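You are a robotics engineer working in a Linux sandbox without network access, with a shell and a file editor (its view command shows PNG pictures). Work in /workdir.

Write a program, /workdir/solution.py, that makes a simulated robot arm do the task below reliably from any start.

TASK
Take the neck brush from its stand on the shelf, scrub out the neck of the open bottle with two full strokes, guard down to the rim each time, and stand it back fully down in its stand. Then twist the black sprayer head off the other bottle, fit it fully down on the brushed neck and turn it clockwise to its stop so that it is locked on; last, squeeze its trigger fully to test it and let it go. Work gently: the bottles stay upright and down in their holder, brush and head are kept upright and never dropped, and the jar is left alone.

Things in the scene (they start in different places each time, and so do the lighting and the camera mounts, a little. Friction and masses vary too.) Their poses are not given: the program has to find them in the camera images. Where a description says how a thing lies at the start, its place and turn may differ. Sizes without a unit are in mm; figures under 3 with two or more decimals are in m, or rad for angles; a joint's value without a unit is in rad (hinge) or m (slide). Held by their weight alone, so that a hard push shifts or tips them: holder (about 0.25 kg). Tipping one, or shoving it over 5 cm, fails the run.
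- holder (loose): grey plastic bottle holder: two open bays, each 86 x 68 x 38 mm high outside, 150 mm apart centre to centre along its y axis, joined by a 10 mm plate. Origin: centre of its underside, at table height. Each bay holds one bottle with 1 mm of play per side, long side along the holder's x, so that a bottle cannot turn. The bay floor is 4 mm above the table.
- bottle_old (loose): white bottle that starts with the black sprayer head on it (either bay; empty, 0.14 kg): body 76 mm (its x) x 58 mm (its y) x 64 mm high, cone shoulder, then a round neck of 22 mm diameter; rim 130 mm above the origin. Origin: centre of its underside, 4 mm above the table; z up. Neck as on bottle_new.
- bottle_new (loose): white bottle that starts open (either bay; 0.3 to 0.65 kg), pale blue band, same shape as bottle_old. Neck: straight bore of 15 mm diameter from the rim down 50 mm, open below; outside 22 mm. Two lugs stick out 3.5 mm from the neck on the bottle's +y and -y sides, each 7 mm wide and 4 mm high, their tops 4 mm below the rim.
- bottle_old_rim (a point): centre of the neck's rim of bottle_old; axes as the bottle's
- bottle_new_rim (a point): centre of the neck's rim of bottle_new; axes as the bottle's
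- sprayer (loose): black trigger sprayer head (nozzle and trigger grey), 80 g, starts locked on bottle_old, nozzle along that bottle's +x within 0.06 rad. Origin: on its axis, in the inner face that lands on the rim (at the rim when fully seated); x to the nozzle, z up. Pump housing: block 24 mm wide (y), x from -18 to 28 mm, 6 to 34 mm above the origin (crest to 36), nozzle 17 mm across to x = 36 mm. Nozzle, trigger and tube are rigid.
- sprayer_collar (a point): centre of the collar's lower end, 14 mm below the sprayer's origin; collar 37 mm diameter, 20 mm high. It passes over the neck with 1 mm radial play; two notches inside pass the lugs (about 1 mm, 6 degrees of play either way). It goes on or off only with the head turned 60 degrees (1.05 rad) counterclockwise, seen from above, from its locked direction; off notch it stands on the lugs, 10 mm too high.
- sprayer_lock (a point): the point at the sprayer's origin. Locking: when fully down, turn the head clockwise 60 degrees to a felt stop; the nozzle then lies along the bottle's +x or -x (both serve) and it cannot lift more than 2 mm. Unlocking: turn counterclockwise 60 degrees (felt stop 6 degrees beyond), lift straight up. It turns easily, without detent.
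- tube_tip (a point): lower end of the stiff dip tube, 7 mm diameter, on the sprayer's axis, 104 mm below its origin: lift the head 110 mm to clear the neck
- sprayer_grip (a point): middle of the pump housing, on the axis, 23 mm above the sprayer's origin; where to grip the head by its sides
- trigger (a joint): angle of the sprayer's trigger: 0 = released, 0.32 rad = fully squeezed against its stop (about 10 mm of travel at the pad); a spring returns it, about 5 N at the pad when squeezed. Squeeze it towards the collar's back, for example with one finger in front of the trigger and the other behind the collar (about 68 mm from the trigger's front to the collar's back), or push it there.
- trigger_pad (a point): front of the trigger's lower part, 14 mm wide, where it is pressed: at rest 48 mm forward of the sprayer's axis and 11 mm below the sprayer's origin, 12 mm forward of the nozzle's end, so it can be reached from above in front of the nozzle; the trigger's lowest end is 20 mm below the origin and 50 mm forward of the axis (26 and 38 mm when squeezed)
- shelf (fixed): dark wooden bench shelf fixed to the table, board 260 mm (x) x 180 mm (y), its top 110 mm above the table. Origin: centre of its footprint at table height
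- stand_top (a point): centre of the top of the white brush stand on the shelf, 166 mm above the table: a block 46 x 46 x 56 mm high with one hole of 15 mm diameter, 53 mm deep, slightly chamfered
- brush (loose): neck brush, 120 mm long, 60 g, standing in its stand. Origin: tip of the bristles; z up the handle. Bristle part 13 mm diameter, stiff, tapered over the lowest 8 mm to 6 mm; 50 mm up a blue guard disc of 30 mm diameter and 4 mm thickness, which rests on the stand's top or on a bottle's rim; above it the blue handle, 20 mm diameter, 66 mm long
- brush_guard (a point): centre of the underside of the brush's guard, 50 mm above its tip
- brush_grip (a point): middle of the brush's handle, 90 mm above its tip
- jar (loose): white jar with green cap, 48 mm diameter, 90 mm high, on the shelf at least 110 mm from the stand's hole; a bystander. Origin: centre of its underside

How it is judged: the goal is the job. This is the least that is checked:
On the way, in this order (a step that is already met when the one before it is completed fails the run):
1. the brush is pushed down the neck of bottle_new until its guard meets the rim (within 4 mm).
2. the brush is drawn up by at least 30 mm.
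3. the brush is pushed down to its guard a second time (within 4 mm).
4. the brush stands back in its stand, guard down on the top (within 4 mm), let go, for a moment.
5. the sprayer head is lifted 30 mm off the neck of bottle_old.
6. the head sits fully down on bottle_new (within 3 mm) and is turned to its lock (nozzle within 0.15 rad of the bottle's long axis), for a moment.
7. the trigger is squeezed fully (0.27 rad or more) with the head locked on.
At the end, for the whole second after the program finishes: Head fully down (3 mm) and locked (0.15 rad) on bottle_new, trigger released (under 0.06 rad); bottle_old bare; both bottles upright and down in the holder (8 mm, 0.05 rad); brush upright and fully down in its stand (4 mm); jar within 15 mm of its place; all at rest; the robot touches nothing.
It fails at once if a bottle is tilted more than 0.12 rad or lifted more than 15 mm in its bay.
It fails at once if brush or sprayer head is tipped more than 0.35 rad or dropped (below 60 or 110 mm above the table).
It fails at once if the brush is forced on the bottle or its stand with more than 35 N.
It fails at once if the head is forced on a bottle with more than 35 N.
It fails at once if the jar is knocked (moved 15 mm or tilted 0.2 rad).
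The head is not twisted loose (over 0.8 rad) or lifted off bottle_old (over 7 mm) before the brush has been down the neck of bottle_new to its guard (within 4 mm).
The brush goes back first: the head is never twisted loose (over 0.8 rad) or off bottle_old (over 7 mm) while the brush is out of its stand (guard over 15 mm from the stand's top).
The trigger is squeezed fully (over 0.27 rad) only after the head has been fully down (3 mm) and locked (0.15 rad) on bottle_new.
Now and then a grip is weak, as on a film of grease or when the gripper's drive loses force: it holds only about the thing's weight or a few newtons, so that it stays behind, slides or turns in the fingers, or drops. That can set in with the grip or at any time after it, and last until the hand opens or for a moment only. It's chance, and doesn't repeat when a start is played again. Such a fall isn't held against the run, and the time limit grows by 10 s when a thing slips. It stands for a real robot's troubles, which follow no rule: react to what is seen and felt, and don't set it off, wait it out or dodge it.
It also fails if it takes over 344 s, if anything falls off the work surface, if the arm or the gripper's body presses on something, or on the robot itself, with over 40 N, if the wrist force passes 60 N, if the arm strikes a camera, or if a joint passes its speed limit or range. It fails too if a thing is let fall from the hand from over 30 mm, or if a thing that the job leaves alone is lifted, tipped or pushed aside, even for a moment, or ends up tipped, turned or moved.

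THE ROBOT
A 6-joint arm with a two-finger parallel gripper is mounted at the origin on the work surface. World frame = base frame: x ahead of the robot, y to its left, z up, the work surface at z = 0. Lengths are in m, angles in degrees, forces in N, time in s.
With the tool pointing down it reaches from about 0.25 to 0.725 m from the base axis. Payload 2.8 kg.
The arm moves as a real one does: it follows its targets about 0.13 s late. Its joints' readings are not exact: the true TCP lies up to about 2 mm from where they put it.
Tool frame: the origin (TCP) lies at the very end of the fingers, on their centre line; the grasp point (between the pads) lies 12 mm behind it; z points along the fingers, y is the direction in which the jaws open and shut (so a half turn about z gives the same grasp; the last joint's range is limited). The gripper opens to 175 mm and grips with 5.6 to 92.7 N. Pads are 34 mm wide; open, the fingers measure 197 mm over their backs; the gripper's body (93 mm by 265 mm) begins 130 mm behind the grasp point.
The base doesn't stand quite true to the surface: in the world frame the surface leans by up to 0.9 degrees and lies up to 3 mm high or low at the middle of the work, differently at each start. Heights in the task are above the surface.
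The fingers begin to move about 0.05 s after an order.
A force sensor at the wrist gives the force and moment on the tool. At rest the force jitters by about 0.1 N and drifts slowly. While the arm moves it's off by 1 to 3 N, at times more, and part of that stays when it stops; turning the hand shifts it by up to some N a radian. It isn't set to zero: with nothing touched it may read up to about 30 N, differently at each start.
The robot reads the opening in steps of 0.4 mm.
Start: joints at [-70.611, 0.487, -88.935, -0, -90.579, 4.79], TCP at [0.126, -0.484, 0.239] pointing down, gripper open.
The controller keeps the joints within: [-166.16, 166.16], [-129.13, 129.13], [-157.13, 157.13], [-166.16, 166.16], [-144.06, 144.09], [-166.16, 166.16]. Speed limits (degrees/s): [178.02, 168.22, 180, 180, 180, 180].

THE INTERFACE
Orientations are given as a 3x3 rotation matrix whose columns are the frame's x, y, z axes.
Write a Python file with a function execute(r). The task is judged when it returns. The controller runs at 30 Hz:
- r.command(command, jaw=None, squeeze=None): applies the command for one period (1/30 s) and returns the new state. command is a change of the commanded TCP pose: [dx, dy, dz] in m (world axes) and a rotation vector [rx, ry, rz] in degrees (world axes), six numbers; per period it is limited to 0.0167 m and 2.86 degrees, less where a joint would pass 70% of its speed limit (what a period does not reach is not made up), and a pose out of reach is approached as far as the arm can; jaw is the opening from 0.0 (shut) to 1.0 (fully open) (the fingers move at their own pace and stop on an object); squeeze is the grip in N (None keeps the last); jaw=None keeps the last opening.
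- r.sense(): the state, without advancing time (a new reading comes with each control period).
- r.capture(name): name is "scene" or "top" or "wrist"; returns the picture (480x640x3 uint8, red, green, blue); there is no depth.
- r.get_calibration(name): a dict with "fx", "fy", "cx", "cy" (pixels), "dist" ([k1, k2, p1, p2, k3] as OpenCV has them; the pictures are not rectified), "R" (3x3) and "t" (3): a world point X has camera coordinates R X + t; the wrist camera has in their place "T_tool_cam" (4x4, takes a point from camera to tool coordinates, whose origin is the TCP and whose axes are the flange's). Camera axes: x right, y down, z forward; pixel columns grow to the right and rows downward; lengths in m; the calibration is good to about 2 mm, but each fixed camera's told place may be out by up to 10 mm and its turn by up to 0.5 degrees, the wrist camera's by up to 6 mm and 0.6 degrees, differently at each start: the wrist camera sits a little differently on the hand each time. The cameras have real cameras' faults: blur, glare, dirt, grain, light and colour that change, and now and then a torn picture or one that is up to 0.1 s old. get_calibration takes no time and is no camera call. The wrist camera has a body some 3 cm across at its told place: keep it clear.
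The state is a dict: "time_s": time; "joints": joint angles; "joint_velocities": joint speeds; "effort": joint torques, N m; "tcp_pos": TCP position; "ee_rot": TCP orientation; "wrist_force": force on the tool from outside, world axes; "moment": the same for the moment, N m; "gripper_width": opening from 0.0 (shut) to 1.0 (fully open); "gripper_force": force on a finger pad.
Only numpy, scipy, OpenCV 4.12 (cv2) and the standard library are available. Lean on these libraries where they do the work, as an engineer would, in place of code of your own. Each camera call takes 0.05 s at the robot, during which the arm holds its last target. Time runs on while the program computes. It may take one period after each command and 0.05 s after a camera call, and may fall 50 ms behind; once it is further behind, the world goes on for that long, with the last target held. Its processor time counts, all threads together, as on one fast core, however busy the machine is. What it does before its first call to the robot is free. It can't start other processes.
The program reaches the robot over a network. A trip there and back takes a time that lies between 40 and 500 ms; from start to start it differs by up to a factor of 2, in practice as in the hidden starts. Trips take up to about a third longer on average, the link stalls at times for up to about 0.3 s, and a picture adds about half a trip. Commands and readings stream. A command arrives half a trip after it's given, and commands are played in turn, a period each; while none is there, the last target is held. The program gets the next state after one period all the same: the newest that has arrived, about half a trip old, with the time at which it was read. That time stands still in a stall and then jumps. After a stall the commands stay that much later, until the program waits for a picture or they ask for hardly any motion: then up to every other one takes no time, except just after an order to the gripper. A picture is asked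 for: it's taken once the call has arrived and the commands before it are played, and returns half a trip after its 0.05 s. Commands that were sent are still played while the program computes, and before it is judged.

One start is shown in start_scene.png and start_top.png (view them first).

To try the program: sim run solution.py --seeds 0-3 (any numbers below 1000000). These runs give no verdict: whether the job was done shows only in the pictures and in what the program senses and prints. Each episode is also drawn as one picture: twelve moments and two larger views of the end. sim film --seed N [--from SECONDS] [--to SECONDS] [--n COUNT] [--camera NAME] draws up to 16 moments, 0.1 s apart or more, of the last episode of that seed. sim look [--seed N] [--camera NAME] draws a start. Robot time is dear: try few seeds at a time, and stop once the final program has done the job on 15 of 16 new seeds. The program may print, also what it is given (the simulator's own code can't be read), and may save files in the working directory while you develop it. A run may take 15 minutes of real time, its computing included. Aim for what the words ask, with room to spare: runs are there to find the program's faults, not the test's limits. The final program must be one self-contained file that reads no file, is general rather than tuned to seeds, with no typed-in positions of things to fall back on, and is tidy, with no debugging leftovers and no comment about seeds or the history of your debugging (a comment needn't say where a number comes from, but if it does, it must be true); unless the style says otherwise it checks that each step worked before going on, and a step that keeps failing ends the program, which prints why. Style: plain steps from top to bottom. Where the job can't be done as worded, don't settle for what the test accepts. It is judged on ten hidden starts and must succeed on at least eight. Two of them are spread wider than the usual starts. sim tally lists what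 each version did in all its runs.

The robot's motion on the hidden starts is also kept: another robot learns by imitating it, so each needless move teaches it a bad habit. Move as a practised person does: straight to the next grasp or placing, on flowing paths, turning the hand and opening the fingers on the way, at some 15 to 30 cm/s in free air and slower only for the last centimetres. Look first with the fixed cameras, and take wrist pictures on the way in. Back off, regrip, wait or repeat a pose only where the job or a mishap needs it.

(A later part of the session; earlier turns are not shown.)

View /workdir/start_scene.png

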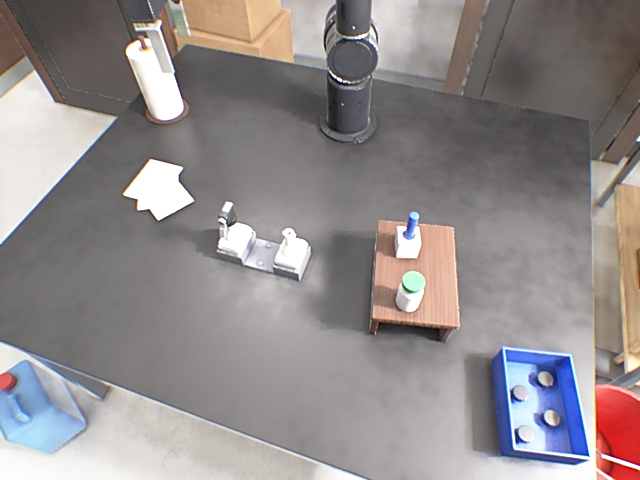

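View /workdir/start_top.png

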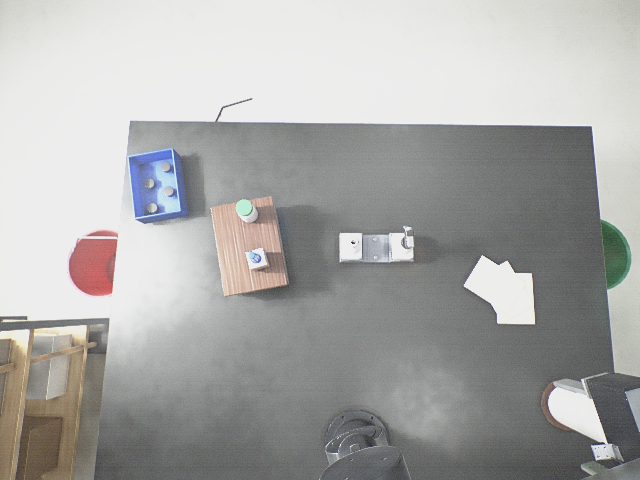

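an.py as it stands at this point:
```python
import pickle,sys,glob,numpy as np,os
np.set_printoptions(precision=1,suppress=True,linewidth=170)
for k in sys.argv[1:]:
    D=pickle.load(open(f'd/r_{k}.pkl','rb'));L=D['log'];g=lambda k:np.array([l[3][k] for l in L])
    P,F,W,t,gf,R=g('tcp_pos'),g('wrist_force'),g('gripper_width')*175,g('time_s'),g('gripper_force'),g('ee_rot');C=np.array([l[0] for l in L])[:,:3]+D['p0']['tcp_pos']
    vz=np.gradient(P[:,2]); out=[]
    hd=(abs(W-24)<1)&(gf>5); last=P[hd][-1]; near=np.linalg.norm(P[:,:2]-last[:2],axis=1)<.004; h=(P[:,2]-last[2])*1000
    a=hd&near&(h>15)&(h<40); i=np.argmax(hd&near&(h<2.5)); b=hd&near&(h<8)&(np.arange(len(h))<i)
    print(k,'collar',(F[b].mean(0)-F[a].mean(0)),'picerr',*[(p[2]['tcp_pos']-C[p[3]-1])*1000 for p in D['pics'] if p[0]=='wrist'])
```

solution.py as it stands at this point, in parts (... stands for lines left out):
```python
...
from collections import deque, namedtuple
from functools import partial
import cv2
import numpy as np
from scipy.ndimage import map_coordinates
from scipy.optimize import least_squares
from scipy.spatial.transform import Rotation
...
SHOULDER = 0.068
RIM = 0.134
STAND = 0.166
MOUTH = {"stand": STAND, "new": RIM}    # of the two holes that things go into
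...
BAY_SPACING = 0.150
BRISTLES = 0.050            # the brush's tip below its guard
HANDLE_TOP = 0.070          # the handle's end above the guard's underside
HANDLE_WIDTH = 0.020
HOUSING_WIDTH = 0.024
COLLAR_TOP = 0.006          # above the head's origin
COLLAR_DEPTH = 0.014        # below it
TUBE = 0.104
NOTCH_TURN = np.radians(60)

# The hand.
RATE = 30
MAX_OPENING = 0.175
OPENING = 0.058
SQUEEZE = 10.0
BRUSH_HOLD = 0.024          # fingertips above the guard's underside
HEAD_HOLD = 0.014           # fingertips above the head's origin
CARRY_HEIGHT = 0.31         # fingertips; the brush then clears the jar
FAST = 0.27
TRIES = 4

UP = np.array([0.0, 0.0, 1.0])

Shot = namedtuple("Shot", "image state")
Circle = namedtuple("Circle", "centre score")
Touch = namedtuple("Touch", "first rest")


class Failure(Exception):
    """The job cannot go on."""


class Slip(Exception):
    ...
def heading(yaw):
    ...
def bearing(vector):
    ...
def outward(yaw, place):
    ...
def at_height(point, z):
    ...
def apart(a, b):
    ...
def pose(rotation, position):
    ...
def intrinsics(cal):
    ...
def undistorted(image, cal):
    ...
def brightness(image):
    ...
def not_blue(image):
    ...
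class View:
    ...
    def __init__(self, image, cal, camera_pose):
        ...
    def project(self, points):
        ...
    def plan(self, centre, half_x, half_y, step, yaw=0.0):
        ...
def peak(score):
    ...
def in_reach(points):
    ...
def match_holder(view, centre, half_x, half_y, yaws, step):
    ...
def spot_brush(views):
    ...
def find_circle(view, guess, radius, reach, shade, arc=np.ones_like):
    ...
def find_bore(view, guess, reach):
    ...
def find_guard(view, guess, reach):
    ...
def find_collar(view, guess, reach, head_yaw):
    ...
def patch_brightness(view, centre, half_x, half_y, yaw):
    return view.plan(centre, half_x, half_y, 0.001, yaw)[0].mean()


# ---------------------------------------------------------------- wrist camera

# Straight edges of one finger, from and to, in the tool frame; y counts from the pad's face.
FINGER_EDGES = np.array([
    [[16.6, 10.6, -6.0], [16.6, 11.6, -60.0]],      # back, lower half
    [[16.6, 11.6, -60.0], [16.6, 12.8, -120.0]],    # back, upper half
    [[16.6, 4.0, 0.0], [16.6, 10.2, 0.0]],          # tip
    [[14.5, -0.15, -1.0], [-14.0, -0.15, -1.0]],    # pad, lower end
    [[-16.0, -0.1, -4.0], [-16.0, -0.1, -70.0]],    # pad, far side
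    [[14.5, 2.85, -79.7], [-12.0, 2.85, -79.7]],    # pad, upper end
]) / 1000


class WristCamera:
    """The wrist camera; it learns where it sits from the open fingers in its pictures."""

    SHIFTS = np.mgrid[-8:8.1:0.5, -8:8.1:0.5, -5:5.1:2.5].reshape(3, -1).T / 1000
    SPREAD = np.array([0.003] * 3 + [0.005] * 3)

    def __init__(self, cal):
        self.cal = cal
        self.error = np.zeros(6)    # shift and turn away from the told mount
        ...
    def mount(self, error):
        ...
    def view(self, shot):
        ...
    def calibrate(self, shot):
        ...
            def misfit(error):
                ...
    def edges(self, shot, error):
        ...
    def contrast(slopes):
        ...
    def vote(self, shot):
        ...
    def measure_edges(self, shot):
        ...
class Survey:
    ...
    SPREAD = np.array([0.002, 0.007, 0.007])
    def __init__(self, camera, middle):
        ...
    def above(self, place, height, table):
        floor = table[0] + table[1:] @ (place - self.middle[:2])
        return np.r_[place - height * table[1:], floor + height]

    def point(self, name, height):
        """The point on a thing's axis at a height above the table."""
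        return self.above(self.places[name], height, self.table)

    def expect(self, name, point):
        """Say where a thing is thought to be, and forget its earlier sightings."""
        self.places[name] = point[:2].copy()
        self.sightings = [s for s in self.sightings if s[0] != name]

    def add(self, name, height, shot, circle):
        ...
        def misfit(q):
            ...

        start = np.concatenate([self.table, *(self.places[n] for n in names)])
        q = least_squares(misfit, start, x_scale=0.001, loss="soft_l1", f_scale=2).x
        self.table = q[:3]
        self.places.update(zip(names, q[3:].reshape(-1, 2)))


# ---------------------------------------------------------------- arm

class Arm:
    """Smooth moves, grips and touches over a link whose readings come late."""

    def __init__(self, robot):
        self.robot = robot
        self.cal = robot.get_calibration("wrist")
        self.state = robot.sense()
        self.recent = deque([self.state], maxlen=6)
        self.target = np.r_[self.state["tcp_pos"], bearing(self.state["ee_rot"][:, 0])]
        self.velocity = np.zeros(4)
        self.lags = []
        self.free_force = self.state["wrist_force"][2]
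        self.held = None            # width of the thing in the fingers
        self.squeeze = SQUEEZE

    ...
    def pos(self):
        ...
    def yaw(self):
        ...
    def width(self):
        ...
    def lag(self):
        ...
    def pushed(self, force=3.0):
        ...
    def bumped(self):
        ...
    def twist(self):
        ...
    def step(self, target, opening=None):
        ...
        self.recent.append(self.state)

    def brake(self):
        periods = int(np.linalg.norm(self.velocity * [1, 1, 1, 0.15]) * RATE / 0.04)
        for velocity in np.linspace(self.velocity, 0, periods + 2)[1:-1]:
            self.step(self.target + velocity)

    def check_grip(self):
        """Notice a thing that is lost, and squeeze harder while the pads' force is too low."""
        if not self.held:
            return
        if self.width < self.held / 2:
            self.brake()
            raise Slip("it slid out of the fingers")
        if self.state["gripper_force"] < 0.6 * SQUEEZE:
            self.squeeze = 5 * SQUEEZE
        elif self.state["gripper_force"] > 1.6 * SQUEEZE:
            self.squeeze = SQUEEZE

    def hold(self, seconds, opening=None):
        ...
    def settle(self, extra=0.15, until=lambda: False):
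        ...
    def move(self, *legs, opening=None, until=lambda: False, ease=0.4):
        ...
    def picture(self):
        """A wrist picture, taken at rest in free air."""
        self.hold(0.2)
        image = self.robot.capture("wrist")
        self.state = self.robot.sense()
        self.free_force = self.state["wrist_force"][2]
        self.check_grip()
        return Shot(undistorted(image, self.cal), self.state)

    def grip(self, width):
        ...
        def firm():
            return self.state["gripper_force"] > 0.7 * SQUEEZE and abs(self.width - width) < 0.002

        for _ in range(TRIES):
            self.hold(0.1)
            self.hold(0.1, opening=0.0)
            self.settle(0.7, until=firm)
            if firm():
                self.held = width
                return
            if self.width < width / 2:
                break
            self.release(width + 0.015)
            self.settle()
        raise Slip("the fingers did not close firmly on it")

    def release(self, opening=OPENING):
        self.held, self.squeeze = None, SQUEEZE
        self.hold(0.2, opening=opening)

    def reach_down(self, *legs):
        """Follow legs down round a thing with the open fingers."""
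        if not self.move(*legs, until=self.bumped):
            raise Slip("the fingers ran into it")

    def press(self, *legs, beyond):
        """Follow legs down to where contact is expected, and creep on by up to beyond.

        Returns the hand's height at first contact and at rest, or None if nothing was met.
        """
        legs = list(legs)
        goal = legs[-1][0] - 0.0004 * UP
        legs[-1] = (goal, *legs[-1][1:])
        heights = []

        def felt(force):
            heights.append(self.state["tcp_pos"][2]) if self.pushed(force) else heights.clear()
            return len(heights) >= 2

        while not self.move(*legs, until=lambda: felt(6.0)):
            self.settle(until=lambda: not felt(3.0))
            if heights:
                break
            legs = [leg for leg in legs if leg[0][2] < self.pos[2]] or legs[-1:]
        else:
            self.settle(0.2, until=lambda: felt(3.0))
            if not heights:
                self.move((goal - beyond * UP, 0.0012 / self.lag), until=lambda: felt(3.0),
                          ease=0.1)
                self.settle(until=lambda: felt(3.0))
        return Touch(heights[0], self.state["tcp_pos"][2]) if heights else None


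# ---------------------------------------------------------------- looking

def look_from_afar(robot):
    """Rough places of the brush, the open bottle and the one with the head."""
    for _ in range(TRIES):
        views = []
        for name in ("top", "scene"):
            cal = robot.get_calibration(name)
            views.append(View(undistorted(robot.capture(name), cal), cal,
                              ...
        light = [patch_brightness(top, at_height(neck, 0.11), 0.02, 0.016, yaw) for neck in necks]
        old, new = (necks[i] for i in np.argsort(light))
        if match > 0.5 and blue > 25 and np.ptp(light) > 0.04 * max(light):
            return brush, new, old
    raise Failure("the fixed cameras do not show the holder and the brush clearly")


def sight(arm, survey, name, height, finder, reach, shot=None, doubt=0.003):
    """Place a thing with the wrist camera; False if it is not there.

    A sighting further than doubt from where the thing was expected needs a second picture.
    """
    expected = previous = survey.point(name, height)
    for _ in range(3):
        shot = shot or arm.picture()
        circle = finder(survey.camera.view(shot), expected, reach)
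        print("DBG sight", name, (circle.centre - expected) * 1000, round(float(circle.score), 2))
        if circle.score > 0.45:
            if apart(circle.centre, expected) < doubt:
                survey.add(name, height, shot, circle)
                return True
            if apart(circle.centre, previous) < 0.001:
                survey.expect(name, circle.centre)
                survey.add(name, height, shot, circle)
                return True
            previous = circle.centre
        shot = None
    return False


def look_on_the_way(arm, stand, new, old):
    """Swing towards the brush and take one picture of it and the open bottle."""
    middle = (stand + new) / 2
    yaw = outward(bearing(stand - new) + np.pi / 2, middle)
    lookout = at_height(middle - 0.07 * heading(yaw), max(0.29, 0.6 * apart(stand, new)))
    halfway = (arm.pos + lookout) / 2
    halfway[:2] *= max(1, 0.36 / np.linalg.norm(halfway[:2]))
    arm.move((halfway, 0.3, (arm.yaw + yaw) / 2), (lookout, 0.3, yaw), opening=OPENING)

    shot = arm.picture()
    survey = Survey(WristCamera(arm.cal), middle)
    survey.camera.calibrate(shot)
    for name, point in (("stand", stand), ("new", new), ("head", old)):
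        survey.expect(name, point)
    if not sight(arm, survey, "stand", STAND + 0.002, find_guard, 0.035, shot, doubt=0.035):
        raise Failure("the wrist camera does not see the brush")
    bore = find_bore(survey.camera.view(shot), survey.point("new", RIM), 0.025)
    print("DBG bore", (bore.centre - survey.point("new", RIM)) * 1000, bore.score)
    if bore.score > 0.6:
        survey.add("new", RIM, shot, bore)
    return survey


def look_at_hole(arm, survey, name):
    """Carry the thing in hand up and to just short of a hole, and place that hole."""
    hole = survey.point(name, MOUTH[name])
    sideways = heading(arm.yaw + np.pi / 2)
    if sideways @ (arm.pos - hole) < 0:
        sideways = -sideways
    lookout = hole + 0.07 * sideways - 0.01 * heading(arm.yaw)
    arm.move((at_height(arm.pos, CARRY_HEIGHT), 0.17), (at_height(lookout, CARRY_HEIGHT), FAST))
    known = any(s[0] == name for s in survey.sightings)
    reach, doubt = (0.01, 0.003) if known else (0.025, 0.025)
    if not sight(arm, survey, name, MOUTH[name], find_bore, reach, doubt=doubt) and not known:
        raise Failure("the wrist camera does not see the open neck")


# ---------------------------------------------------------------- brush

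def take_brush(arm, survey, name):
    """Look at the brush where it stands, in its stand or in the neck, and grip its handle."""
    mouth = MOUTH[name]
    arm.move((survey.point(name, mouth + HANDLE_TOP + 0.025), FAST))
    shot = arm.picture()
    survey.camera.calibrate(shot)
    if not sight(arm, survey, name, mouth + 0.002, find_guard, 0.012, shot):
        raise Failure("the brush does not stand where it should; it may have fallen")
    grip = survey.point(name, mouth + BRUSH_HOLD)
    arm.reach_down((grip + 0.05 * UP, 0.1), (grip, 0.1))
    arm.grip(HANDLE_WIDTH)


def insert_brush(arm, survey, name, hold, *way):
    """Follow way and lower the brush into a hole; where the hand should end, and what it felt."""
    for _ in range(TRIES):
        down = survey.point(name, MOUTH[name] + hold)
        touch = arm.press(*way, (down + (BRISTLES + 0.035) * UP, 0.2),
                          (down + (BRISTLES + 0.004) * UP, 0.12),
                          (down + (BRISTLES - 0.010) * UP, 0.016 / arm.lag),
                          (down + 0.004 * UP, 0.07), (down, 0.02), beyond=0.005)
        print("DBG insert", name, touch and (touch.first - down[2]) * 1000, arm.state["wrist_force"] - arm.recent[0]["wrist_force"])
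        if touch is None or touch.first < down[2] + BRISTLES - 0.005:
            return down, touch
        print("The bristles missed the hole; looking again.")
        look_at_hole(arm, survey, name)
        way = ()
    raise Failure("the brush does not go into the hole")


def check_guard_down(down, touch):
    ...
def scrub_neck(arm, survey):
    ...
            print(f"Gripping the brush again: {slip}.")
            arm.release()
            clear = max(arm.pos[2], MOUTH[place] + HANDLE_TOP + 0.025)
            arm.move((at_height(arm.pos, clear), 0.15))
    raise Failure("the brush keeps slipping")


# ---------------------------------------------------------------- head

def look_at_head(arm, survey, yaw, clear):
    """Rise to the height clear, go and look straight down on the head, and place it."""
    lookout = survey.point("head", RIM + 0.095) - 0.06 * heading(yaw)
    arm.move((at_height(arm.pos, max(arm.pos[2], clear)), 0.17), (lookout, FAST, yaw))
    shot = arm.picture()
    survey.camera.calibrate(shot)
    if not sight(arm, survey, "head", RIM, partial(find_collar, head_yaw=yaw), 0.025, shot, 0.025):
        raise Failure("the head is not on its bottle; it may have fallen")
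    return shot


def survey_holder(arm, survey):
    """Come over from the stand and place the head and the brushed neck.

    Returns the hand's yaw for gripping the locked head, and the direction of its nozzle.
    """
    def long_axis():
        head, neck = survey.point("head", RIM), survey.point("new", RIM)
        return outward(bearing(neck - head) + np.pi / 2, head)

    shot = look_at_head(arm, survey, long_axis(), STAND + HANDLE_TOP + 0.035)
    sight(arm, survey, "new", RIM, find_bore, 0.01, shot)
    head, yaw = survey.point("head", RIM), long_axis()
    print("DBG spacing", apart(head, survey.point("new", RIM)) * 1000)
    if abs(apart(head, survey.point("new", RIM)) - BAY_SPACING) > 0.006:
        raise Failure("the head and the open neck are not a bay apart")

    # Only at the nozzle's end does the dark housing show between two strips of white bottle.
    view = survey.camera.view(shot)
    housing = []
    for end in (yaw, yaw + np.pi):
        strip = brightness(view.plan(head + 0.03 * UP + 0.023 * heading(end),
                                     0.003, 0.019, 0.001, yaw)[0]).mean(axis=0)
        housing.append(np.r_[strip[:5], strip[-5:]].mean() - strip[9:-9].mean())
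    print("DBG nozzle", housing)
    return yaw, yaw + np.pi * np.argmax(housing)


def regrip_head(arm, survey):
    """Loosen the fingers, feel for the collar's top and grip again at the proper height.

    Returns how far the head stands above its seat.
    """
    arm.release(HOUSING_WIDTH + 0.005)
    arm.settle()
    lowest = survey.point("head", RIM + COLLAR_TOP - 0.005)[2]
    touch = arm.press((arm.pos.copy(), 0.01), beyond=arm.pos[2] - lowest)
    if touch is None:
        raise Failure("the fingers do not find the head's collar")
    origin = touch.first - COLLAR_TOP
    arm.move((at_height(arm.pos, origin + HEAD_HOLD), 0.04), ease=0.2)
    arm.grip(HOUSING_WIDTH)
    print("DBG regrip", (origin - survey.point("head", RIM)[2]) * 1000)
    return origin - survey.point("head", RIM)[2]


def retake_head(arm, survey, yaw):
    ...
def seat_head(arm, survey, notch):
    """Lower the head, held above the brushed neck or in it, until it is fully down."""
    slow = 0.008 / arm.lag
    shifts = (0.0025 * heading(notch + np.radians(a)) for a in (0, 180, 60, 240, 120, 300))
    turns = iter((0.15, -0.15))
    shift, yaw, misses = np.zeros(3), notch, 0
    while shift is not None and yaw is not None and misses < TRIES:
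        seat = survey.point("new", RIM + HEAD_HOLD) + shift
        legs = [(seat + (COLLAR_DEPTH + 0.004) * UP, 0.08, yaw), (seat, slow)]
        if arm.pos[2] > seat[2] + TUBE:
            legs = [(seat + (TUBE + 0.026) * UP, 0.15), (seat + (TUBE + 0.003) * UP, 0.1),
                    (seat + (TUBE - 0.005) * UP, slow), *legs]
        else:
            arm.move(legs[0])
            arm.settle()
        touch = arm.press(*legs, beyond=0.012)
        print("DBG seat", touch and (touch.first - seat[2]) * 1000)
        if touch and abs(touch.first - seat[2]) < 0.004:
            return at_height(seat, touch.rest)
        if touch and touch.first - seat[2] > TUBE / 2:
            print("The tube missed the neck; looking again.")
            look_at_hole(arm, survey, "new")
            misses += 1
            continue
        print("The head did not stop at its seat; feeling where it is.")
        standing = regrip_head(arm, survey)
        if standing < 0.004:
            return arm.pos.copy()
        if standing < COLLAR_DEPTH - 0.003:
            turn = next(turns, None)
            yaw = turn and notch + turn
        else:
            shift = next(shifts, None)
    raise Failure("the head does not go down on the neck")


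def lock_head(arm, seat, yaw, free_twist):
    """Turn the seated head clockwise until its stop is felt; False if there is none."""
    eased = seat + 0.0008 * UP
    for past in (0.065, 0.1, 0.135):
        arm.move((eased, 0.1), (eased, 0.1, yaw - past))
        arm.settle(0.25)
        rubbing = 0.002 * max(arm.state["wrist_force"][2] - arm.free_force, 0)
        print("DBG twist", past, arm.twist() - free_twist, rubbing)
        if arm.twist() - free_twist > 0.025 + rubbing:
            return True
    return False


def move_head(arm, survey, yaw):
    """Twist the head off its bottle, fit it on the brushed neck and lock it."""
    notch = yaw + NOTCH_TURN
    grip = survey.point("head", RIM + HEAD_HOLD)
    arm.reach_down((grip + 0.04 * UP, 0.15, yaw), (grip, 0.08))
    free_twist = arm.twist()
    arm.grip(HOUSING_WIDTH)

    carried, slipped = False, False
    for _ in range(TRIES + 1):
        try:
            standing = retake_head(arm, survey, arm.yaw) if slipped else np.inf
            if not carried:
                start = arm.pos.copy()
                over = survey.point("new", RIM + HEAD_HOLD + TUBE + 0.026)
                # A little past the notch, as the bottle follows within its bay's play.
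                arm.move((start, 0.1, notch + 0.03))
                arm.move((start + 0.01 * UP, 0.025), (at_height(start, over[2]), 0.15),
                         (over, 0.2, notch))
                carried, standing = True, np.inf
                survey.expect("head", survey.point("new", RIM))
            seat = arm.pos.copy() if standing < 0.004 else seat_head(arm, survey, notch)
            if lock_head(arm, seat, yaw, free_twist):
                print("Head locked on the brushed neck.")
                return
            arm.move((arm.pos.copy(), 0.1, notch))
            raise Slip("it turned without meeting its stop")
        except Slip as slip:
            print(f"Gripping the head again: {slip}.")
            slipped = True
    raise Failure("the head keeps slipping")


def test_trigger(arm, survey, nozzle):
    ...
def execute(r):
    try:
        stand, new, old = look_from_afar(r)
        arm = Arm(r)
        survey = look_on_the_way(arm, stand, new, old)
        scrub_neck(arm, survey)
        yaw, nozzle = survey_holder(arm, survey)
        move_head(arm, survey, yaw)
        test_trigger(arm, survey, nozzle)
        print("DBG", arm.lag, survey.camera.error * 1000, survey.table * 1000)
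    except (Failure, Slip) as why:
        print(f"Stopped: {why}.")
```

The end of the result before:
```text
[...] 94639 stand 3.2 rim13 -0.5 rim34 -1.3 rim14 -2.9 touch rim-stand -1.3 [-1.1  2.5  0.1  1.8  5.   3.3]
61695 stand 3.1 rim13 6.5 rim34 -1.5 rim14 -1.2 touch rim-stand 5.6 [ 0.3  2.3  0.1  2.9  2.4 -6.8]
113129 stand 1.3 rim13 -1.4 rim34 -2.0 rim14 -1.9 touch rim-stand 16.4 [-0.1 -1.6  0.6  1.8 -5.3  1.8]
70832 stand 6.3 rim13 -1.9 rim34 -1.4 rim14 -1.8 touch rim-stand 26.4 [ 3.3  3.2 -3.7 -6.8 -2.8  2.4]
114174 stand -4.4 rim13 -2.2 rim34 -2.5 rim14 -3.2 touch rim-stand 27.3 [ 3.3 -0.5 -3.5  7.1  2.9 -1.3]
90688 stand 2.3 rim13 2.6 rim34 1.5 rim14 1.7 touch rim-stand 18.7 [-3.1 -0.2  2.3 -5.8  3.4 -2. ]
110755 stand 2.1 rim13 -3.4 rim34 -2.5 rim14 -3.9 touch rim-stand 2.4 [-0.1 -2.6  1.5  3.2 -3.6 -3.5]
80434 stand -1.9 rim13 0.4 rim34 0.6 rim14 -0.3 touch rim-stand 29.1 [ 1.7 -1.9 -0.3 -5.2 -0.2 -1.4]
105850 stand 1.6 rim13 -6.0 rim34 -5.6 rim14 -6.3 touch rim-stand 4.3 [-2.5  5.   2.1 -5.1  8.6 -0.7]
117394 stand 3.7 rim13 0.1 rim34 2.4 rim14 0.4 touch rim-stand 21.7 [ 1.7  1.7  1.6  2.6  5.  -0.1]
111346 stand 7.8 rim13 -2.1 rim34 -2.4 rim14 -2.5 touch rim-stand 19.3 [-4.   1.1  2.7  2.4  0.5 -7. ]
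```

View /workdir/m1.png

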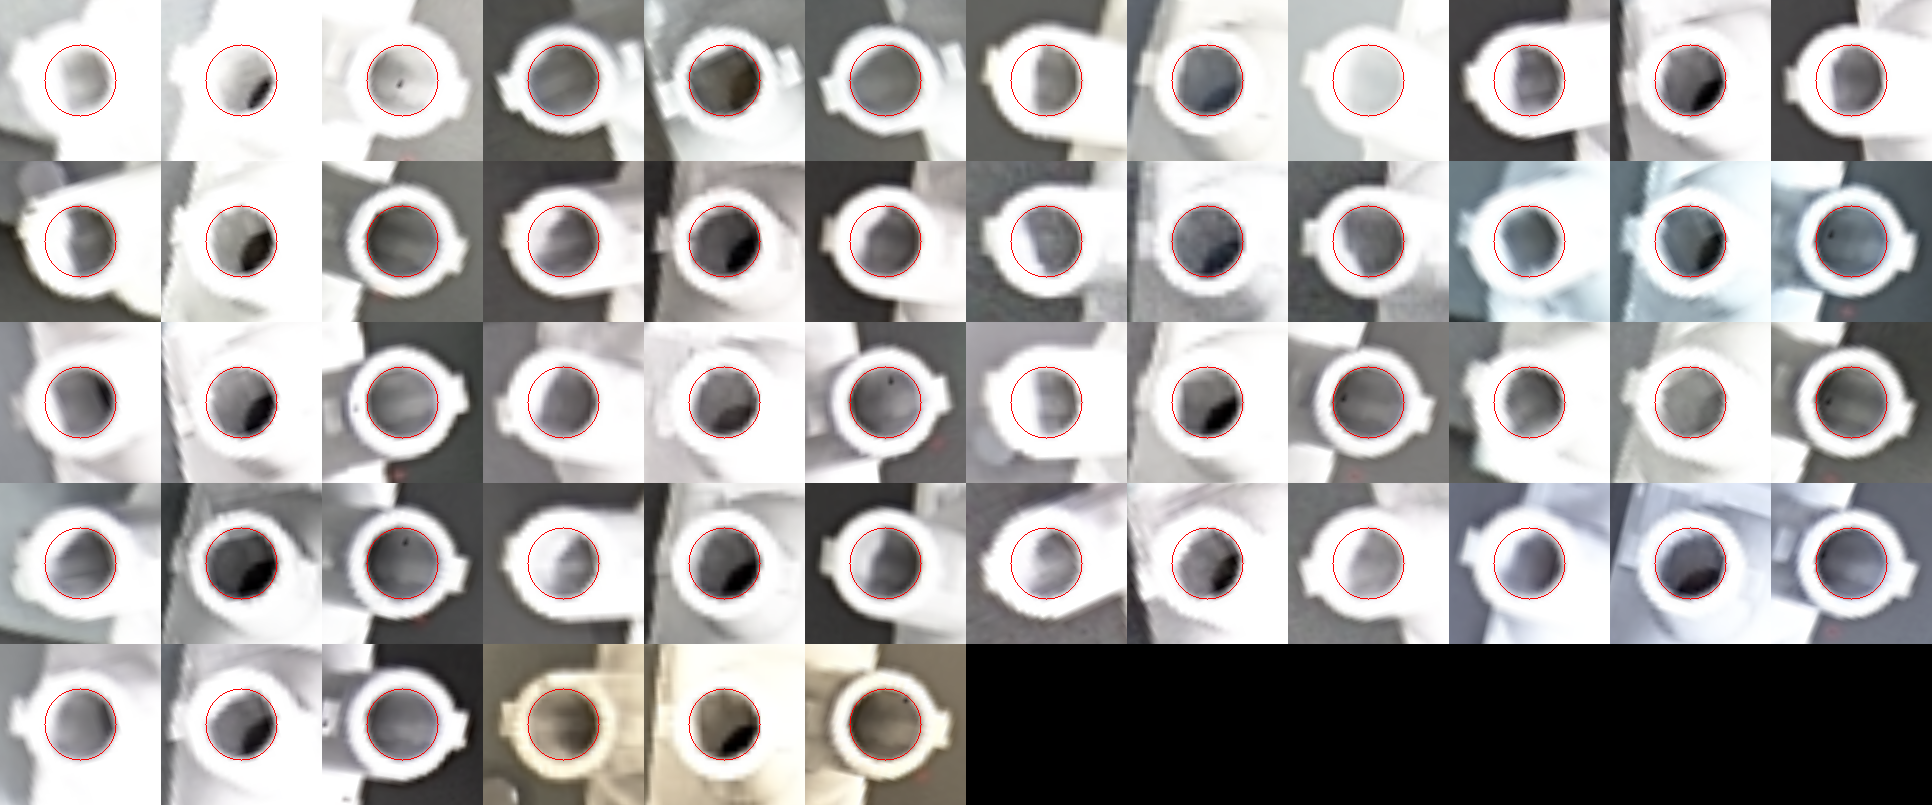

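```bash
cd /workdir; cat > v10.py <<'E'
import pickle,sys,glob
from solution import *
np.set_printoptions(precision=1,suppress=True,linewidth=190)
def tri(R):
    A=sum(np.eye(3)-np.outer(d,d) for e,d in R); b=sum((np.eye(3)-np.outer(d,d))@e for e,d in R); return np.linalg.solve(A,b)
def near(th): return lambda v,g,r: find_circle(v,g,.0071,r,brightness,lambda a:np.cos(a-bearing(v.eye-g))>th)
def gd(rad,th,sh=not_blue): return lambda v,g,r: find_circle(v,g,rad,r,sh,lambda a:np.cos(a-bearing(v.eye-g))>th)
BV=[find_bore,near(-.7),near(-.4),near(-.1)]; GV=[find_guard,gd(.015,-.2),gd(.0146,-.5),gd(.0146,-.2,lambda i:i[...,0]),gd(.0146,-.5,lambda i:i[...,0])]
rows=[]
for k in sys.argv[1:]:
    D=pickle.load(open(f'd/r_{k}.pkl','rb')); cal=D['cal']['wrist']; W=[Shot(undistorted(p[1],cal),p[2]) for p in D['pics'] if p[0]=='wrist']
    c=WristCamera(cal)
    for s in W[:2]: c.calibrate(s)
    L=D['log'];g=lambda k:np.array([l[3][k] for l in L]);P=g('tcp_pos');Wd=g('gripper_width')*175;gf=g('gripper_force');F=g('wrist_force')[:,2]
    m=(abs(Wd-20)<1)&(gf>5); Q=P[m]; N=Q[Q[:,2].argmin()].copy(); G=Q[0].copy()
    held=[s for s in W if s.state['gripper_width']<.3]
    i=np.argmax(m&(P[:,2]<N[2]+.008)&(F-held[-1].state['wrist_force'][2]>3)); j=np.where(m[:i]&~np.roll(m,1)[:i])[0][-1]
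    dz=(P[i,2]-P[j+6,2])*1000+32; N[2]=RIM; G[2]=STAND+.002
    def z(X,f,ss):
        R=[]
        for s in ss:
            v=c.view(s); ci=f(v,X,.008); d=ci.centre-v.eye; R.append((v.eye,d/np.linalg.norm(d)))
        return tri(R)[2]*1000
    b=[z(N,f,[W[0],held[-1]])-134 for f in BV]; b4=[z(N,f,[W[-1],held[-1]])-134 for f in BV]; s=[z(G,f,W[:2])-168 for f in GV]
    rows.append([dz,*b,*b4,*s]); print(k,round(dz,1),np.array(b),np.array(b4),np.array(s))
R=np.array(rows); pickle.dump(R,open('d/R.pkl','wb')); print('mean',R.mean(0))
for i in range(8):
    e=R[:,1+i,None]-R[:,9:]-R[:,:1]; print(i,np.median(e,0),e.std(0),1.48*np.median(abs(e-np.median(e,0)),0))
E
python3 v10.py 92820 119161 78372 98053 52820 99276 75757 94639 61695 113129 70832 114174 90688 110755 80434 105850 117394 111346
```

```text
92820 -2.8 [1.7 1.9 2.  1.8] [-1.1 -0.8 -0.7 -0.5] [4.7 4.6 4.9 4.  4.4]
119161 -2.0 [-2.1 -2.1 -2.1 -2.1] [-4.5 -4.6 -4.5 -4.5] [2.2 2.4 2.6 1.1 1.4]
78372 -4.4 [-5.2 -4.9 -4.8 -4.7] [-5.3 -5.  -5.  -4.9] [4.2 4.3 4.4 3.4 3.6]
98053 -0.5 [-7.1 -6.4 -6.3 -6.2] [-10.7  -9.9  -9.9  -9.7] [-3.3 -3.3 -3.2 -4.2 -4. ]
52820 -0.3 [1.3 1.  1.1 1. ] [2.  2.4 2.5 2.7] [3.8 3.8 4.  2.8 3. ]
99276 -6.3 [-6.6 -6.7 -6.7 -6.7] [-10.8 -10.9 -10.7 -10.6] [2.4 2.5 2.8 1.4 1.6]
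75757 -1.4 [0.4 0.5 0.6 0.6] [0.5 0.7 0.7 0.6] [5.7 5.8 6.  4.1 4.6]
94639 -2.5 [-0.6  0.8  0.7  0.6] [-1.2 -1.1 -1.  -0.9] [3.1 3.3 3.2 2.4 2.6]
61695 -0.4 [6.6 6.7 6.9 7. ] [-1.4 -1.3 -1.2 -1. ] [3.  2.9 3.1 1.9 2.2]
113129 2.0 [-1.2 -0.7 -0.5 -0.2] [-2.  -1.9 -1.7 -1.6] [1.5 1.4 1.6 0.5 0.6]
70832 -2.8 [-1.6 -2.4 -2.4 -2.2] [-1.4 -0.7 -0.5 -0.3] [6.7 6.9 6.8 5.7 5.9]
114174 1.9 [-1.7 -1.5 -1.7 -1.6] [-2.4 -2.1 -2.  -2. ] [-4.2 -4.  -3.9 -4.6 -4.5]
90688 3.9 [2.4 2.2 2.3 2.2] [1.6 1.6 1.8 1.8] [1.9 1.9 2.2 0.4 0.8]
110755 -2.7 [-3.3 -3.3 -3.2 -3. ] [-2.2 -2.4 -2.4 -2.6] [2.6 2.6 2.9 1.5 1.7]
80434 4.0 [ 0.4  0.1 -0.1 -0.1] [1.  0.7 0.3 0.1] [-1.7 -1.6 -1.5 -2.4 -2.2]
105850 -3.0 [-5.8 -5.4 -5.6 -5.8] [-5.5 -5.4 -5.2 -5. ] [1.9 1.9 2.3 1.6 2. ]
117394 1.1 [0.3 0.9 1.1 1.2] [2.4 2.7 2.8 2.9] [3.5 3.6 3.9 2.9 3.3]
111346 -4.4 [-2.  -1.9 -2.1 -2.2] [-2.4 -2.5 -2.3 -2.3] [7.3 7.5 7.6 6.6 6.9]
mean [-1.1 -1.3 -1.2 -1.2 -1.1 -2.4 -2.2 -2.2 -2.1  2.5  2.6  2.8  1.6  1.9]
0 [-3.2 -3.3 -3.4 -2.  -2.4] [2.3 2.3 2.3 2.3 2.3] [2.  2.  2.1 2.4 2.3]
1 [-3.  -3.1 -3.4 -1.9 -2.2] [2.4 2.4 2.4 2.4 2.4] [1.5 1.4 1.5 1.7 1.7]
2 [-3.  -3.  -3.3 -1.9 -2.1] [2.4 2.4 2.4 2.4 2.4] [1.3 1.2 1.2 1.5 1.5]
3 [-2.9 -3.  -3.2 -1.8 -2.1] [2.4 2.4 2.4 2.4 2.4] [1.2 1.1 1.1 1.3 1.3]
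4 [-4.2 -4.1 -4.3 -2.9 -3.2] [1.9 1.9 1.9 1.8 1.9] [1.9 2.  1.9 2.2 2. ]
5 [-4.1 -4.  -4.2 -2.8 -3.1] [1.9 1.9 1.9 1.8 1.8] [2.  2.1 2.  2.2 2. ]
6 [-3.9 -3.9 -4.1 -2.7 -3. ] [1.8 1.8 1.8 1.8 1.8] [2.  2.1 2.  2.1 2. ]
7 [-3.8 -3.9 -4.1 -2.5 -2.8] [1.8 1.8 1.8 1.7 1.7] [2.1 2.1 2.  1.9 1.9]
```

```bash
cd /workdir; cat > ed.py <<'E'
s=open('solution.py').read()
def rep(a,b):
    global s
    assert s.count(a)==1,a
    s=s.replace(a,b)
def between(a,b,new):
    global s
    i=s.index(a); j=s.index(b,i); s=s[:i]+new+s[j:]
def save(): open('solution.py','w').write(s)
E
cat > e1.py <<'E'
exec(open('ed.py').read())
rep('Touch = namedtuple("Touch", "first rest")\n','Sighting = namedtuple("Sighting", "name height shot pixel spread")\n')
between('    def expect(','# ---------------------------------------------------------------- arm','''    def seen(self, name):
        return any(s.name == name for s in self.sightings)

    def expect(self, name, point):
        """Say where a thing is now. Sightings at its former place still help place the table."""
        if self.seen(name):
            former = f"former place {len(self.places)}"
            self.places[former] = self.places[name]
            self.sightings = [s._replace(name=former) if s.name == name else s
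                              for s in self.sightings]
        self.places[name] = point[:2].copy()

    def add(self, name, height, shot, circle):
        view = self.camera.view(shot)
        # Faint and slanting sightings count for less.
        slant = apart(view.eye, circle.centre) / (view.eye[2] - circle.centre[2])
        spread = (0.3 + slant ** 2) / circle.score ** 2
        self.sightings.append(Sighting(name, height, shot, view.project(circle.centre), spread))
        views = [self.camera.view(s.shot) for s in self.sightings]
        names = list(filter(self.seen, self.places))

        def misfit(q):
            places = dict(zip(names, q[3:].reshape(-1, 2)))
            offsets = [(v.project(self.above(places[s.name], s.height, q[:3])) - s.pixel) / s.spread
                       for v, s in zip(views, self.sightings)]
            return np.concatenate([q[:3] / self.SPREAD, *offsets])

        start = np.concatenate([self.table, *(self.places[name] for name in names)])
        q = least_squares(misfit, start, x_scale=0.001, loss="soft_l1", f_scale=2).x
        self.table = q[:3]
        self.places.update(zip(names, q[3:].reshape(-1, 2)))


''')
rep("BRUSH_HOLD = 0.024","BRUSH_HOLD = 0.020")
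rep("-5:5.1:2.5]","-6:6.1:3]")
rep("self.lags = []","self.lags = [0.7]")
rep('''in the fingers
        self.squeeze = SQUEEZE
''','''in the fingers
        self.faltered = False       # whether the pads' force has sagged since the grip
        self.squeeze = SQUEEZE
''')
between('    def check_grip','    def hold(','''    def check_grip(self):
        if self.held:
            self.faltered |= self.state["gripper_force"] < 0.7 * SQUEEZE
            if self.width < self.held / 2:
                self.brake()
                raise Slip("it slid out of the fingers")

''')
rep("self.hold(0.2)\n        image","self.hold(0.3)\n        image")
rep("self.held = width\n","self.held, self.faltered = width, False\n")
between('    def release(','    def reach_down','''    def release(self, opening=OPENING):
        self.held = None
        self.hold(0.2, opening=opening)

    def regrip(self):
        """Open and close again on a thing that is standing in its place."""
        print("The grip faltered; gripping again.")
        width = self.held
        self.release(width + 0.015)
        self.settle()
        self.grip(width)

    def lift(self, *legs, ease=0.4):
        """Draw the held thing up and carry it; if the grip falters on the way up, start over."""
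        start = self.pos.copy()
        for _ in range(TRIES):
            if self.faltered:
                self.regrip()
            if self.move(*legs, ease=ease,
                         until=lambda: self.faltered and apart(self.pos, start) < 0.001):
                return
            self.settle()
            self.move((start, 0.04), until=self.bumped)
        raise Failure("the grip keeps faltering")

''')
between('    def press(','# ---------------------------------------------------------------- looking','''    def press(self, *legs, beyond):
        """Follow legs down to where contact is expected, and creep on by up to beyond.

        Returns the hand's height at first contact, or None if nothing firm was met.
        """
        goal = legs[-1][0] - 0.0004 * UP
        legs = [*legs[:-1], (goal, *legs[-1][1:])]
        heights, was_free = [], False

        def felt(force=3.0):
            # The first readings may still be those of an earlier contact.
            nonlocal was_free
            if not self.pushed(force):
                was_free = True
                heights.clear()
            elif was_free:
                heights.append(self.state["tcp_pos"][2])
            return len(heights) >= 2

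        while not self.move(*legs, until=lambda: felt(6.0)):
            self.settle(until=lambda: not felt())
            if heights:
                return heights[0]
            legs = [leg for leg in legs if leg[0][2] < self.pos[2]] or legs[-1:]
        self.settle(0.2, until=felt)
        if not heights:
            self.move((goal - beyond * UP, 0.0012 / self.lag), until=felt, ease=0.1)
            self.settle(until=felt)
        return heights[0] if heights else None


''')
rep("shot=None, doubt=0.003)","shot=None, doubt=0.006)")
rep("(lookout, 0.3, yaw), opening=OPENING)","(lookout, 0.3, yaw),\n             opening=OPENING, ease=0.6)")
between('def look_at_hole','# ---------------------------------------------------------------- brush','''def over_hole(arm, survey, name):
    """The way up and across to where the wrist camera looks straight down into a hole."""
    lookout = survey.point(name, MOUTH[name]) - 0.07 * heading(arm.yaw)
    return (at_height(arm.pos, CARRY_HEIGHT), 0.17), (at_height(lookout, CARRY_HEIGHT), FAST)


def look_into_hole(arm, survey, name):
    reach, doubt = (0.012, 0.006) if survey.seen(name) else (0.03, 0.03)
    sight(arm, survey, name, MOUTH[name], find_bore, reach, doubt=doubt)
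    if not survey.seen(name):
        raise Failure("the wrist camera does not see the open neck")


''')
rep("HANDLE_TOP + 0.025), FAST))","HANDLE_TOP + 0.025), FAST), ease=0.6)")
between('def insert_brush','# ---------------------------------------------------------------- head','''def insert_brush(arm, survey, name, hold):
    """Lower the brush into a hole; where the hand should end, and the height of contact."""
    for _ in range(TRIES):
        down = survey.point(name, MOUTH[name] + hold)
        touch = arm.press((down + (BRISTLES + 0.035) * UP, 0.2),
                          (down + (BRISTLES + 0.004) * UP, 0.12),
                          (down + (BRISTLES - 0.010) * UP, 0.016 / arm.lag),
                          (down + 0.005 * UP, 0.07), (down, 0.02), beyond=0.006)
        print("DBG insert", name, touch and (touch - down[2]) * 1000, arm.state["wrist_force"] - arm.recent[0]["wrist_force"])
        if touch is None or touch < down[2] + BRISTLES - 0.005:
            return down, touch
        print("The bristles missed the hole; looking again.")
        arm.move(*over_hole(arm, survey, name))
        look_into_hole(arm, survey, name)
    raise Failure("the brush does not go into the hole")


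def check_guard_down(down, touch, tolerance):
    if touch is None:
        raise Slip("it gave way in the fingers")
    if abs(touch - down[2]) > tolerance:
        raise Slip(f"it has moved {abs(touch - down[2]) * 1000:.0f} mm in the fingers")


def scrub_neck(arm, survey):
    """Take the brush, make two full strokes in the open neck and stand it back."""
    place, strokes = "stand", 0
    for _ in range(TRIES + 1):
        try:
            take_brush(arm, survey, place)
            down, hold = arm.pos.copy(), BRUSH_HOLD
            if place == "stand":
                arm.lift(*over_hole(arm, survey, "new"), ease=0.6)
                look_into_hole(arm, survey, "new")
                place, hold = "new", down[2] - survey.point("stand", STAND)[2]
                down, touch = insert_brush(arm, survey, "new", hold)
                check_guard_down(down, touch, 0.007)
                down[2], strokes = min(touch - 0.0003, arm.pos[2] + 0.0015), 1
            while strokes < 2:
                if arm.faltered:
                    arm.regrip()
                touch = arm.press((down + 0.046 * UP, 0.11), (down + 0.003 * UP, 0.11),
                                  (down, 0.02), beyond=0.005)
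                print("DBG stroke", touch and (touch - down[2]) * 1000)
                check_guard_down(down, touch, 0.004)
                if arm.faltered:
                    raise Slip("the grip faltered during a stroke")
                strokes += 1

            stand = survey.point("stand", STAND)
            arm.lift((at_height(down, CARRY_HEIGHT), 0.17), (at_height(stand, CARRY_HEIGHT), FAST))
            insert_brush(arm, survey, "stand", hold)
            arm.release()
            print("Neck scrubbed twice; brush back in its stand.")
            return
        except Slip as slip:
            print(f"Gripping the brush again: {slip}.")
            arm.release()
            clear = max(arm.pos[2], MOUTH[place] + HANDLE_TOP + 0.025)
            arm.move((at_height(arm.pos, clear), 0.15))
    raise Failure("the brush keeps slipping")


''')
rep("(lookout, FAST, yaw))","(lookout, FAST, yaw),\n             ease=0.6)")
rep('''partial(find_collar, head_yaw=yaw), 0.025, shot, 0.025)''','''partial(find_collar, head_yaw=yaw), 0.02, shot, 0.02)''')
rep('''    shot = look_at_head(arm, survey, long_axis(), STAND''','''    shot = look_at_head(arm, survey, long_axis(), STAND''')
rep('''    arm.settle()
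    lowest = survey.point("head", RIM + COLLAR_TOP - 0.005)''','''    arm.move((arm.pos + 0.002 * UP, 0.02), ease=0.1)
    arm.settle()
    lowest = survey.point("head", RIM + COLLAR_TOP - 0.010)''')
rep("origin = touch.first - COLLAR_TOP","origin = touch - COLLAR_TOP")
between('        print("DBG seat"','        print("The head did not','''        print("DBG seat", touch and (touch - seat[2]) * 1000)
        if touch and abs(touch - seat[2]) < 0.004:
            # Pressed further than the arm springs, the head has slid up in the fingers.
            return at_height(seat, min(touch, arm.pos[2] + 0.002))
        if touch and touch - seat[2] > TUBE / 2:
            print("The tube missed the neck; looking again.")
            arm.move(*over_hole(arm, survey, "new"))
            look_into_hole(arm, survey, "new")
            misses += 1
            continue
''')
rep("eased = seat + 0.0008 * UP","eased = seat + 0.0006 * UP")
rep("(0.065, 0.1, 0.135)","(0.085, 0.115, 0.145)")
rep("0.025 + rubbing","0.035 + rubbing")
rep("arm.move((start + 0.01 * UP, 0.025)","arm.lift((start + 0.01 * UP, 0.025)")
# the head's place follows the correction that the wrist camera made to the open neck
rep('''(("stand", stand), ("new", new), ("head", old))''','''(("stand", stand), ("new", new))''')
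rep("def look_on_the_way(arm, stand, new, old):","def look_on_the_way(arm, stand, new):")
rep("look_on_the_way(arm, stand, new, old)","look_on_the_way(arm, stand, new)")
rep("def survey_holder(arm, survey):","def survey_holder(arm, survey, to_head):")
rep("survey_holder(arm, survey)\n","survey_holder(arm, survey, to_head=old - new)\n")
rep('''    shot = look_at_head(arm, survey, long_axis(), STAND''','''    survey.expect("head", survey.point("new", RIM) + to_head)
    shot = look_at_head(arm, survey, long_axis(), STAND''')
save()
E
cat > go.sh <<'E'
cat solution.py $2 rec.py > t.py; sim run t.py --seeds $1 | tee o.txt | grep -v -e drawn -e printed -e "^    Neck" -e "^    Head l" -e "^    Trig" -e nozzle; python3 an.py $(grep key o.txt | awk '{print $2}') 2>/dev/null | cut -d p -f1
E
python3 e1.py && sh go.sh 14-19
```

```text
seed 14: ran (58.86 s, 0.42 s of it while the program computed)
  peaks (forces smoothed over 0.04 s; joint_speed as a share of its limit): {'wrist_N': 12.34, 'joint_speed': 0.38}
    key 80434
    DBG sight stand [10.63 -8.75  0.  ] 0.88
    DBG bore [  3.42 -13.53   0.  ] 0.6748015
    DBG sight stand [-2.74  1.7   0.  ] 0.9
    DBG sight new [ 1.92 -0.02  0.  ] 0.93
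    DBG insert new None [-0.09 -0.04  0.11]
    Gripping the brush again: it gave way in the fingers.
    DBG sight new [-0.76 -0.82  0.  ] 0.9
    DBG stroke 1.2532234162654088
    DBG stroke 1.2441033342315555
    DBG insert stand None [-0.14 -0.07 -0.15]
    DBG sight head [4.03 0.89 0.  ] 0.9
    DBG sight new [-1.1   0.67  0.  ] 0.69
    DBG spacing 150.6469740444274
    DBG seat 1.4997749236267122
    DBG twist 0.085 0.07847557485615345 0.013559806585894198
    DBG trigger 55.98719560992339 13.369640177028348
    DBG 0.5 [ 1.88 -1.84 -0.24 -5.17 -1.15 -0.24] [-1.07  1.63 -3.22]
seed 15: ran (48.71 s, 0.3 s of it while the program computed)
  peaks (forces smoothed over 0.04 s; joint_speed as a share of its limit): {'wrist_N': 14.07, 'joint_speed': 0.38}
    key 105850
    DBG sight stand [-0.69 -4.74  0.  ] 0.87
    DBG bore [ 0.59 -7.49  0.  ] 0.7600103
    DBG sight stand [-0.92  0.75  0.  ] 0.89
    DBG sight new [-0.19 -3.89  0.  ] 0.95
    DBG insert new 0.8561390812553693 [-1.24 -0.19  6.05]
    DBG stroke 0.28342562836161656
    DBG insert stand 1.3594746010135161 [-0.55  0.32  0.73]
    DBG sight head [ 1.38 -0.22  0.  ] 0.9
    DBG sight new [ 0.8  -1.76  0.  ] 0.92
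    DBG spacing 150.86654704677213
    DBG seat 0.12051919461292249
    DBG twist 0.085 0.08844555410652355 0.021307396174912056
    DBG trigger 55.63507488281696 13.579751027160825
    DBG 0.6666666666666666 [-2.77  5.27  2.05 -4.08  9.91 -0.16] [-3.53  3.02 16.56]
seed 16: ran (44.29 s, 0.3 s of it while the program computed)
  peaks (forces smoothed over 0.04 s; joint_speed as a share of its limit): {'wrist_N': 19.78, 'joint_speed': 0.38}
    key 117394
    DBG sight stand [ 9.37 -1.07  0.  ] 0.88
    DBG bore [6.44 4.07 0.  ] 0.8934197
    DBG sight stand [-1.81 -0.16  0.  ] 0.91
    DBG sight new [0.91 0.15 0.  ] 0.94
    DBG insert new 2.6431765153324682 [-2.82  0.56 17.63]
    DBG stroke 1.3662005843264602
    DBG insert stand 0.7042235248893025 [-0.87  0.05  3.19]
    DBG sight head [ 1.56 -0.55  0.  ] 0.88
    DBG sight new [1.11 0.52 0.  ] 0.92
    DBG spacing 150.70180539547883
    DBG seat -0.20936738319096704
    DBG twist 0.085 0.08195246500664402 0.0247972695721231
    DBG trigger 55.63507488281696 14.497219847752167
    DBG 0.4666666666666667 [1.95 1.69 1.85 2.12 3.07 0.68] [ 1.28 -0.05  0.7 ]
seed 17: ran (59.51 s, 0.28 s of it while the program computed)
  peaks (forces smoothed over 0.04 s; joint_speed as a share of its limit): {'wrist_N': 20.65, 'joint_speed': 0.38}
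    key 111346
    DBG sight stand [10.86  0.84  0.  ] 0.81
    DBG bore [ 13.61 -14.72   0.  ] 0.9111316
    DBG sight stand [-3.14 -1.33  0.  ] 0.86
    DBG sight new [ 1.45 -2.34  0.  ] 0.95
    DBG insert new 2.86521847172605 [-2.87  0.68 16.83]
    DBG stroke 1.5376189711678867
    DBG insert stand None [ 0.1  -0.12 -0.07]
    DBG sight head [4.49 0.86 0.  ] 0.89
    DBG sight new [0.78 0.04 0.  ] 0.92
    DBG spacing 150.85844734700538
    DBG seat 5.9275415855446765
    The head did not stop at its seat; feeling where it is.
    DBG regrip 1.200160580967058
    DBG twist 0.085 0.023071162702171133 0.0
    DBG twist 0.115 0.04954876924821172 0.0
    DBG trigger 55.98719560992339 13.512232590001076
    DBG 0.5333333333333333 [-3.9   0.99  2.76  1.66  0.14 -7.23] [ 0.43 -0.08 14.77]
seed 18: ran (48.52 s, 0.28 s of it while the program computed)
  peaks (forces smoothed over 0.04 s; joint_speed as a share of its limit): {'wrist_N': 21.08, 'joint_speed': 0.38}
    key 101494
    DBG sight stand [-1.85 -0.08  0.  ] 0.81
    DBG bore [-2.68 -5.29  0.  ] 0.8097142
    DBG sight stand [-3.42 -1.82  0.  ] 0.86
    DBG sight new [-0.28 -3.23  0.  ] 0.93
    DBG insert new 5.801229723970708 [-1.45  0.65 19.02]
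    DBG stroke 1.882750226963048
    DBG insert stand -1.920914131443241 [ 0.16 -0.93  2.92]
    DBG sight head [1.   1.77 0.  ] 0.85
    DBG sight new [-2.85 -0.62  0.  ] 0.83
    DBG spacing 149.6416917256776
    DBG seat 2.140167326217357
    DBG twist 0.085 0.07350860617918142 0.028840366837093467
    DBG trigger 55.63507488281696 13.550192811526358
    DBG 0.6 [ 2.45 -0.89  2.74 -0.48  1.37 -4.35] [ 1.54  3.03 13.02]
seed 19: ran (46.96 s, 0.28 s of it while the program computed)
  peaks (forces smoothed over 0.04 s; joint_speed as a share of its limit): {'wrist_N': 14.12, 'joint_speed': 0.38}
    key 90456
    DBG sight stand [-5.39 -5.83  0.  ] 0.83
    DBG bore [ -4.71 -10.78   0.  ] 0.92161703
    DBG sight stand [-1.5  -0.85  0.  ] 0.84
    DBG sight new [ 0.23 -1.92  0.  ] 0.94
    DBG insert new 1.622060530931474 [-2.11 -0.04  8.14]
    DBG stroke 0.5372761596376396
    DBG insert stand 1.082049137639235 [-1.46 -0.71  8.67]
    DBG sight head [ 1.18 -0.73  0.  ] 0.9
    DBG sight new [ 0.36 -0.32  0.  ] 0.92
    DBG spacing 150.97667407258288
    DBG seat 1.7409358856667334
    DBG twist 0.085 0.10775586270755877 0.025731391869297602
    DBG trigger 55.63507488281696 13.22040515835397
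    DBG 0.7 [ 1.36  2.72 -0.89 -1.43 -5.42 -7.75] [-1.15 -3.16  4.82]
6 run
80434 collar [0.4 1.  0.6] 
105850 collar [-0.2  0.7  0.8] 
117394 collar [-0.2  0.2  0. ] 
111346 collar [-1.   1.7  7.5] 
101494 collar [-0.2  0.3 -0.1] 
90456 collar [ 0.1 -0.1  0.4]
```

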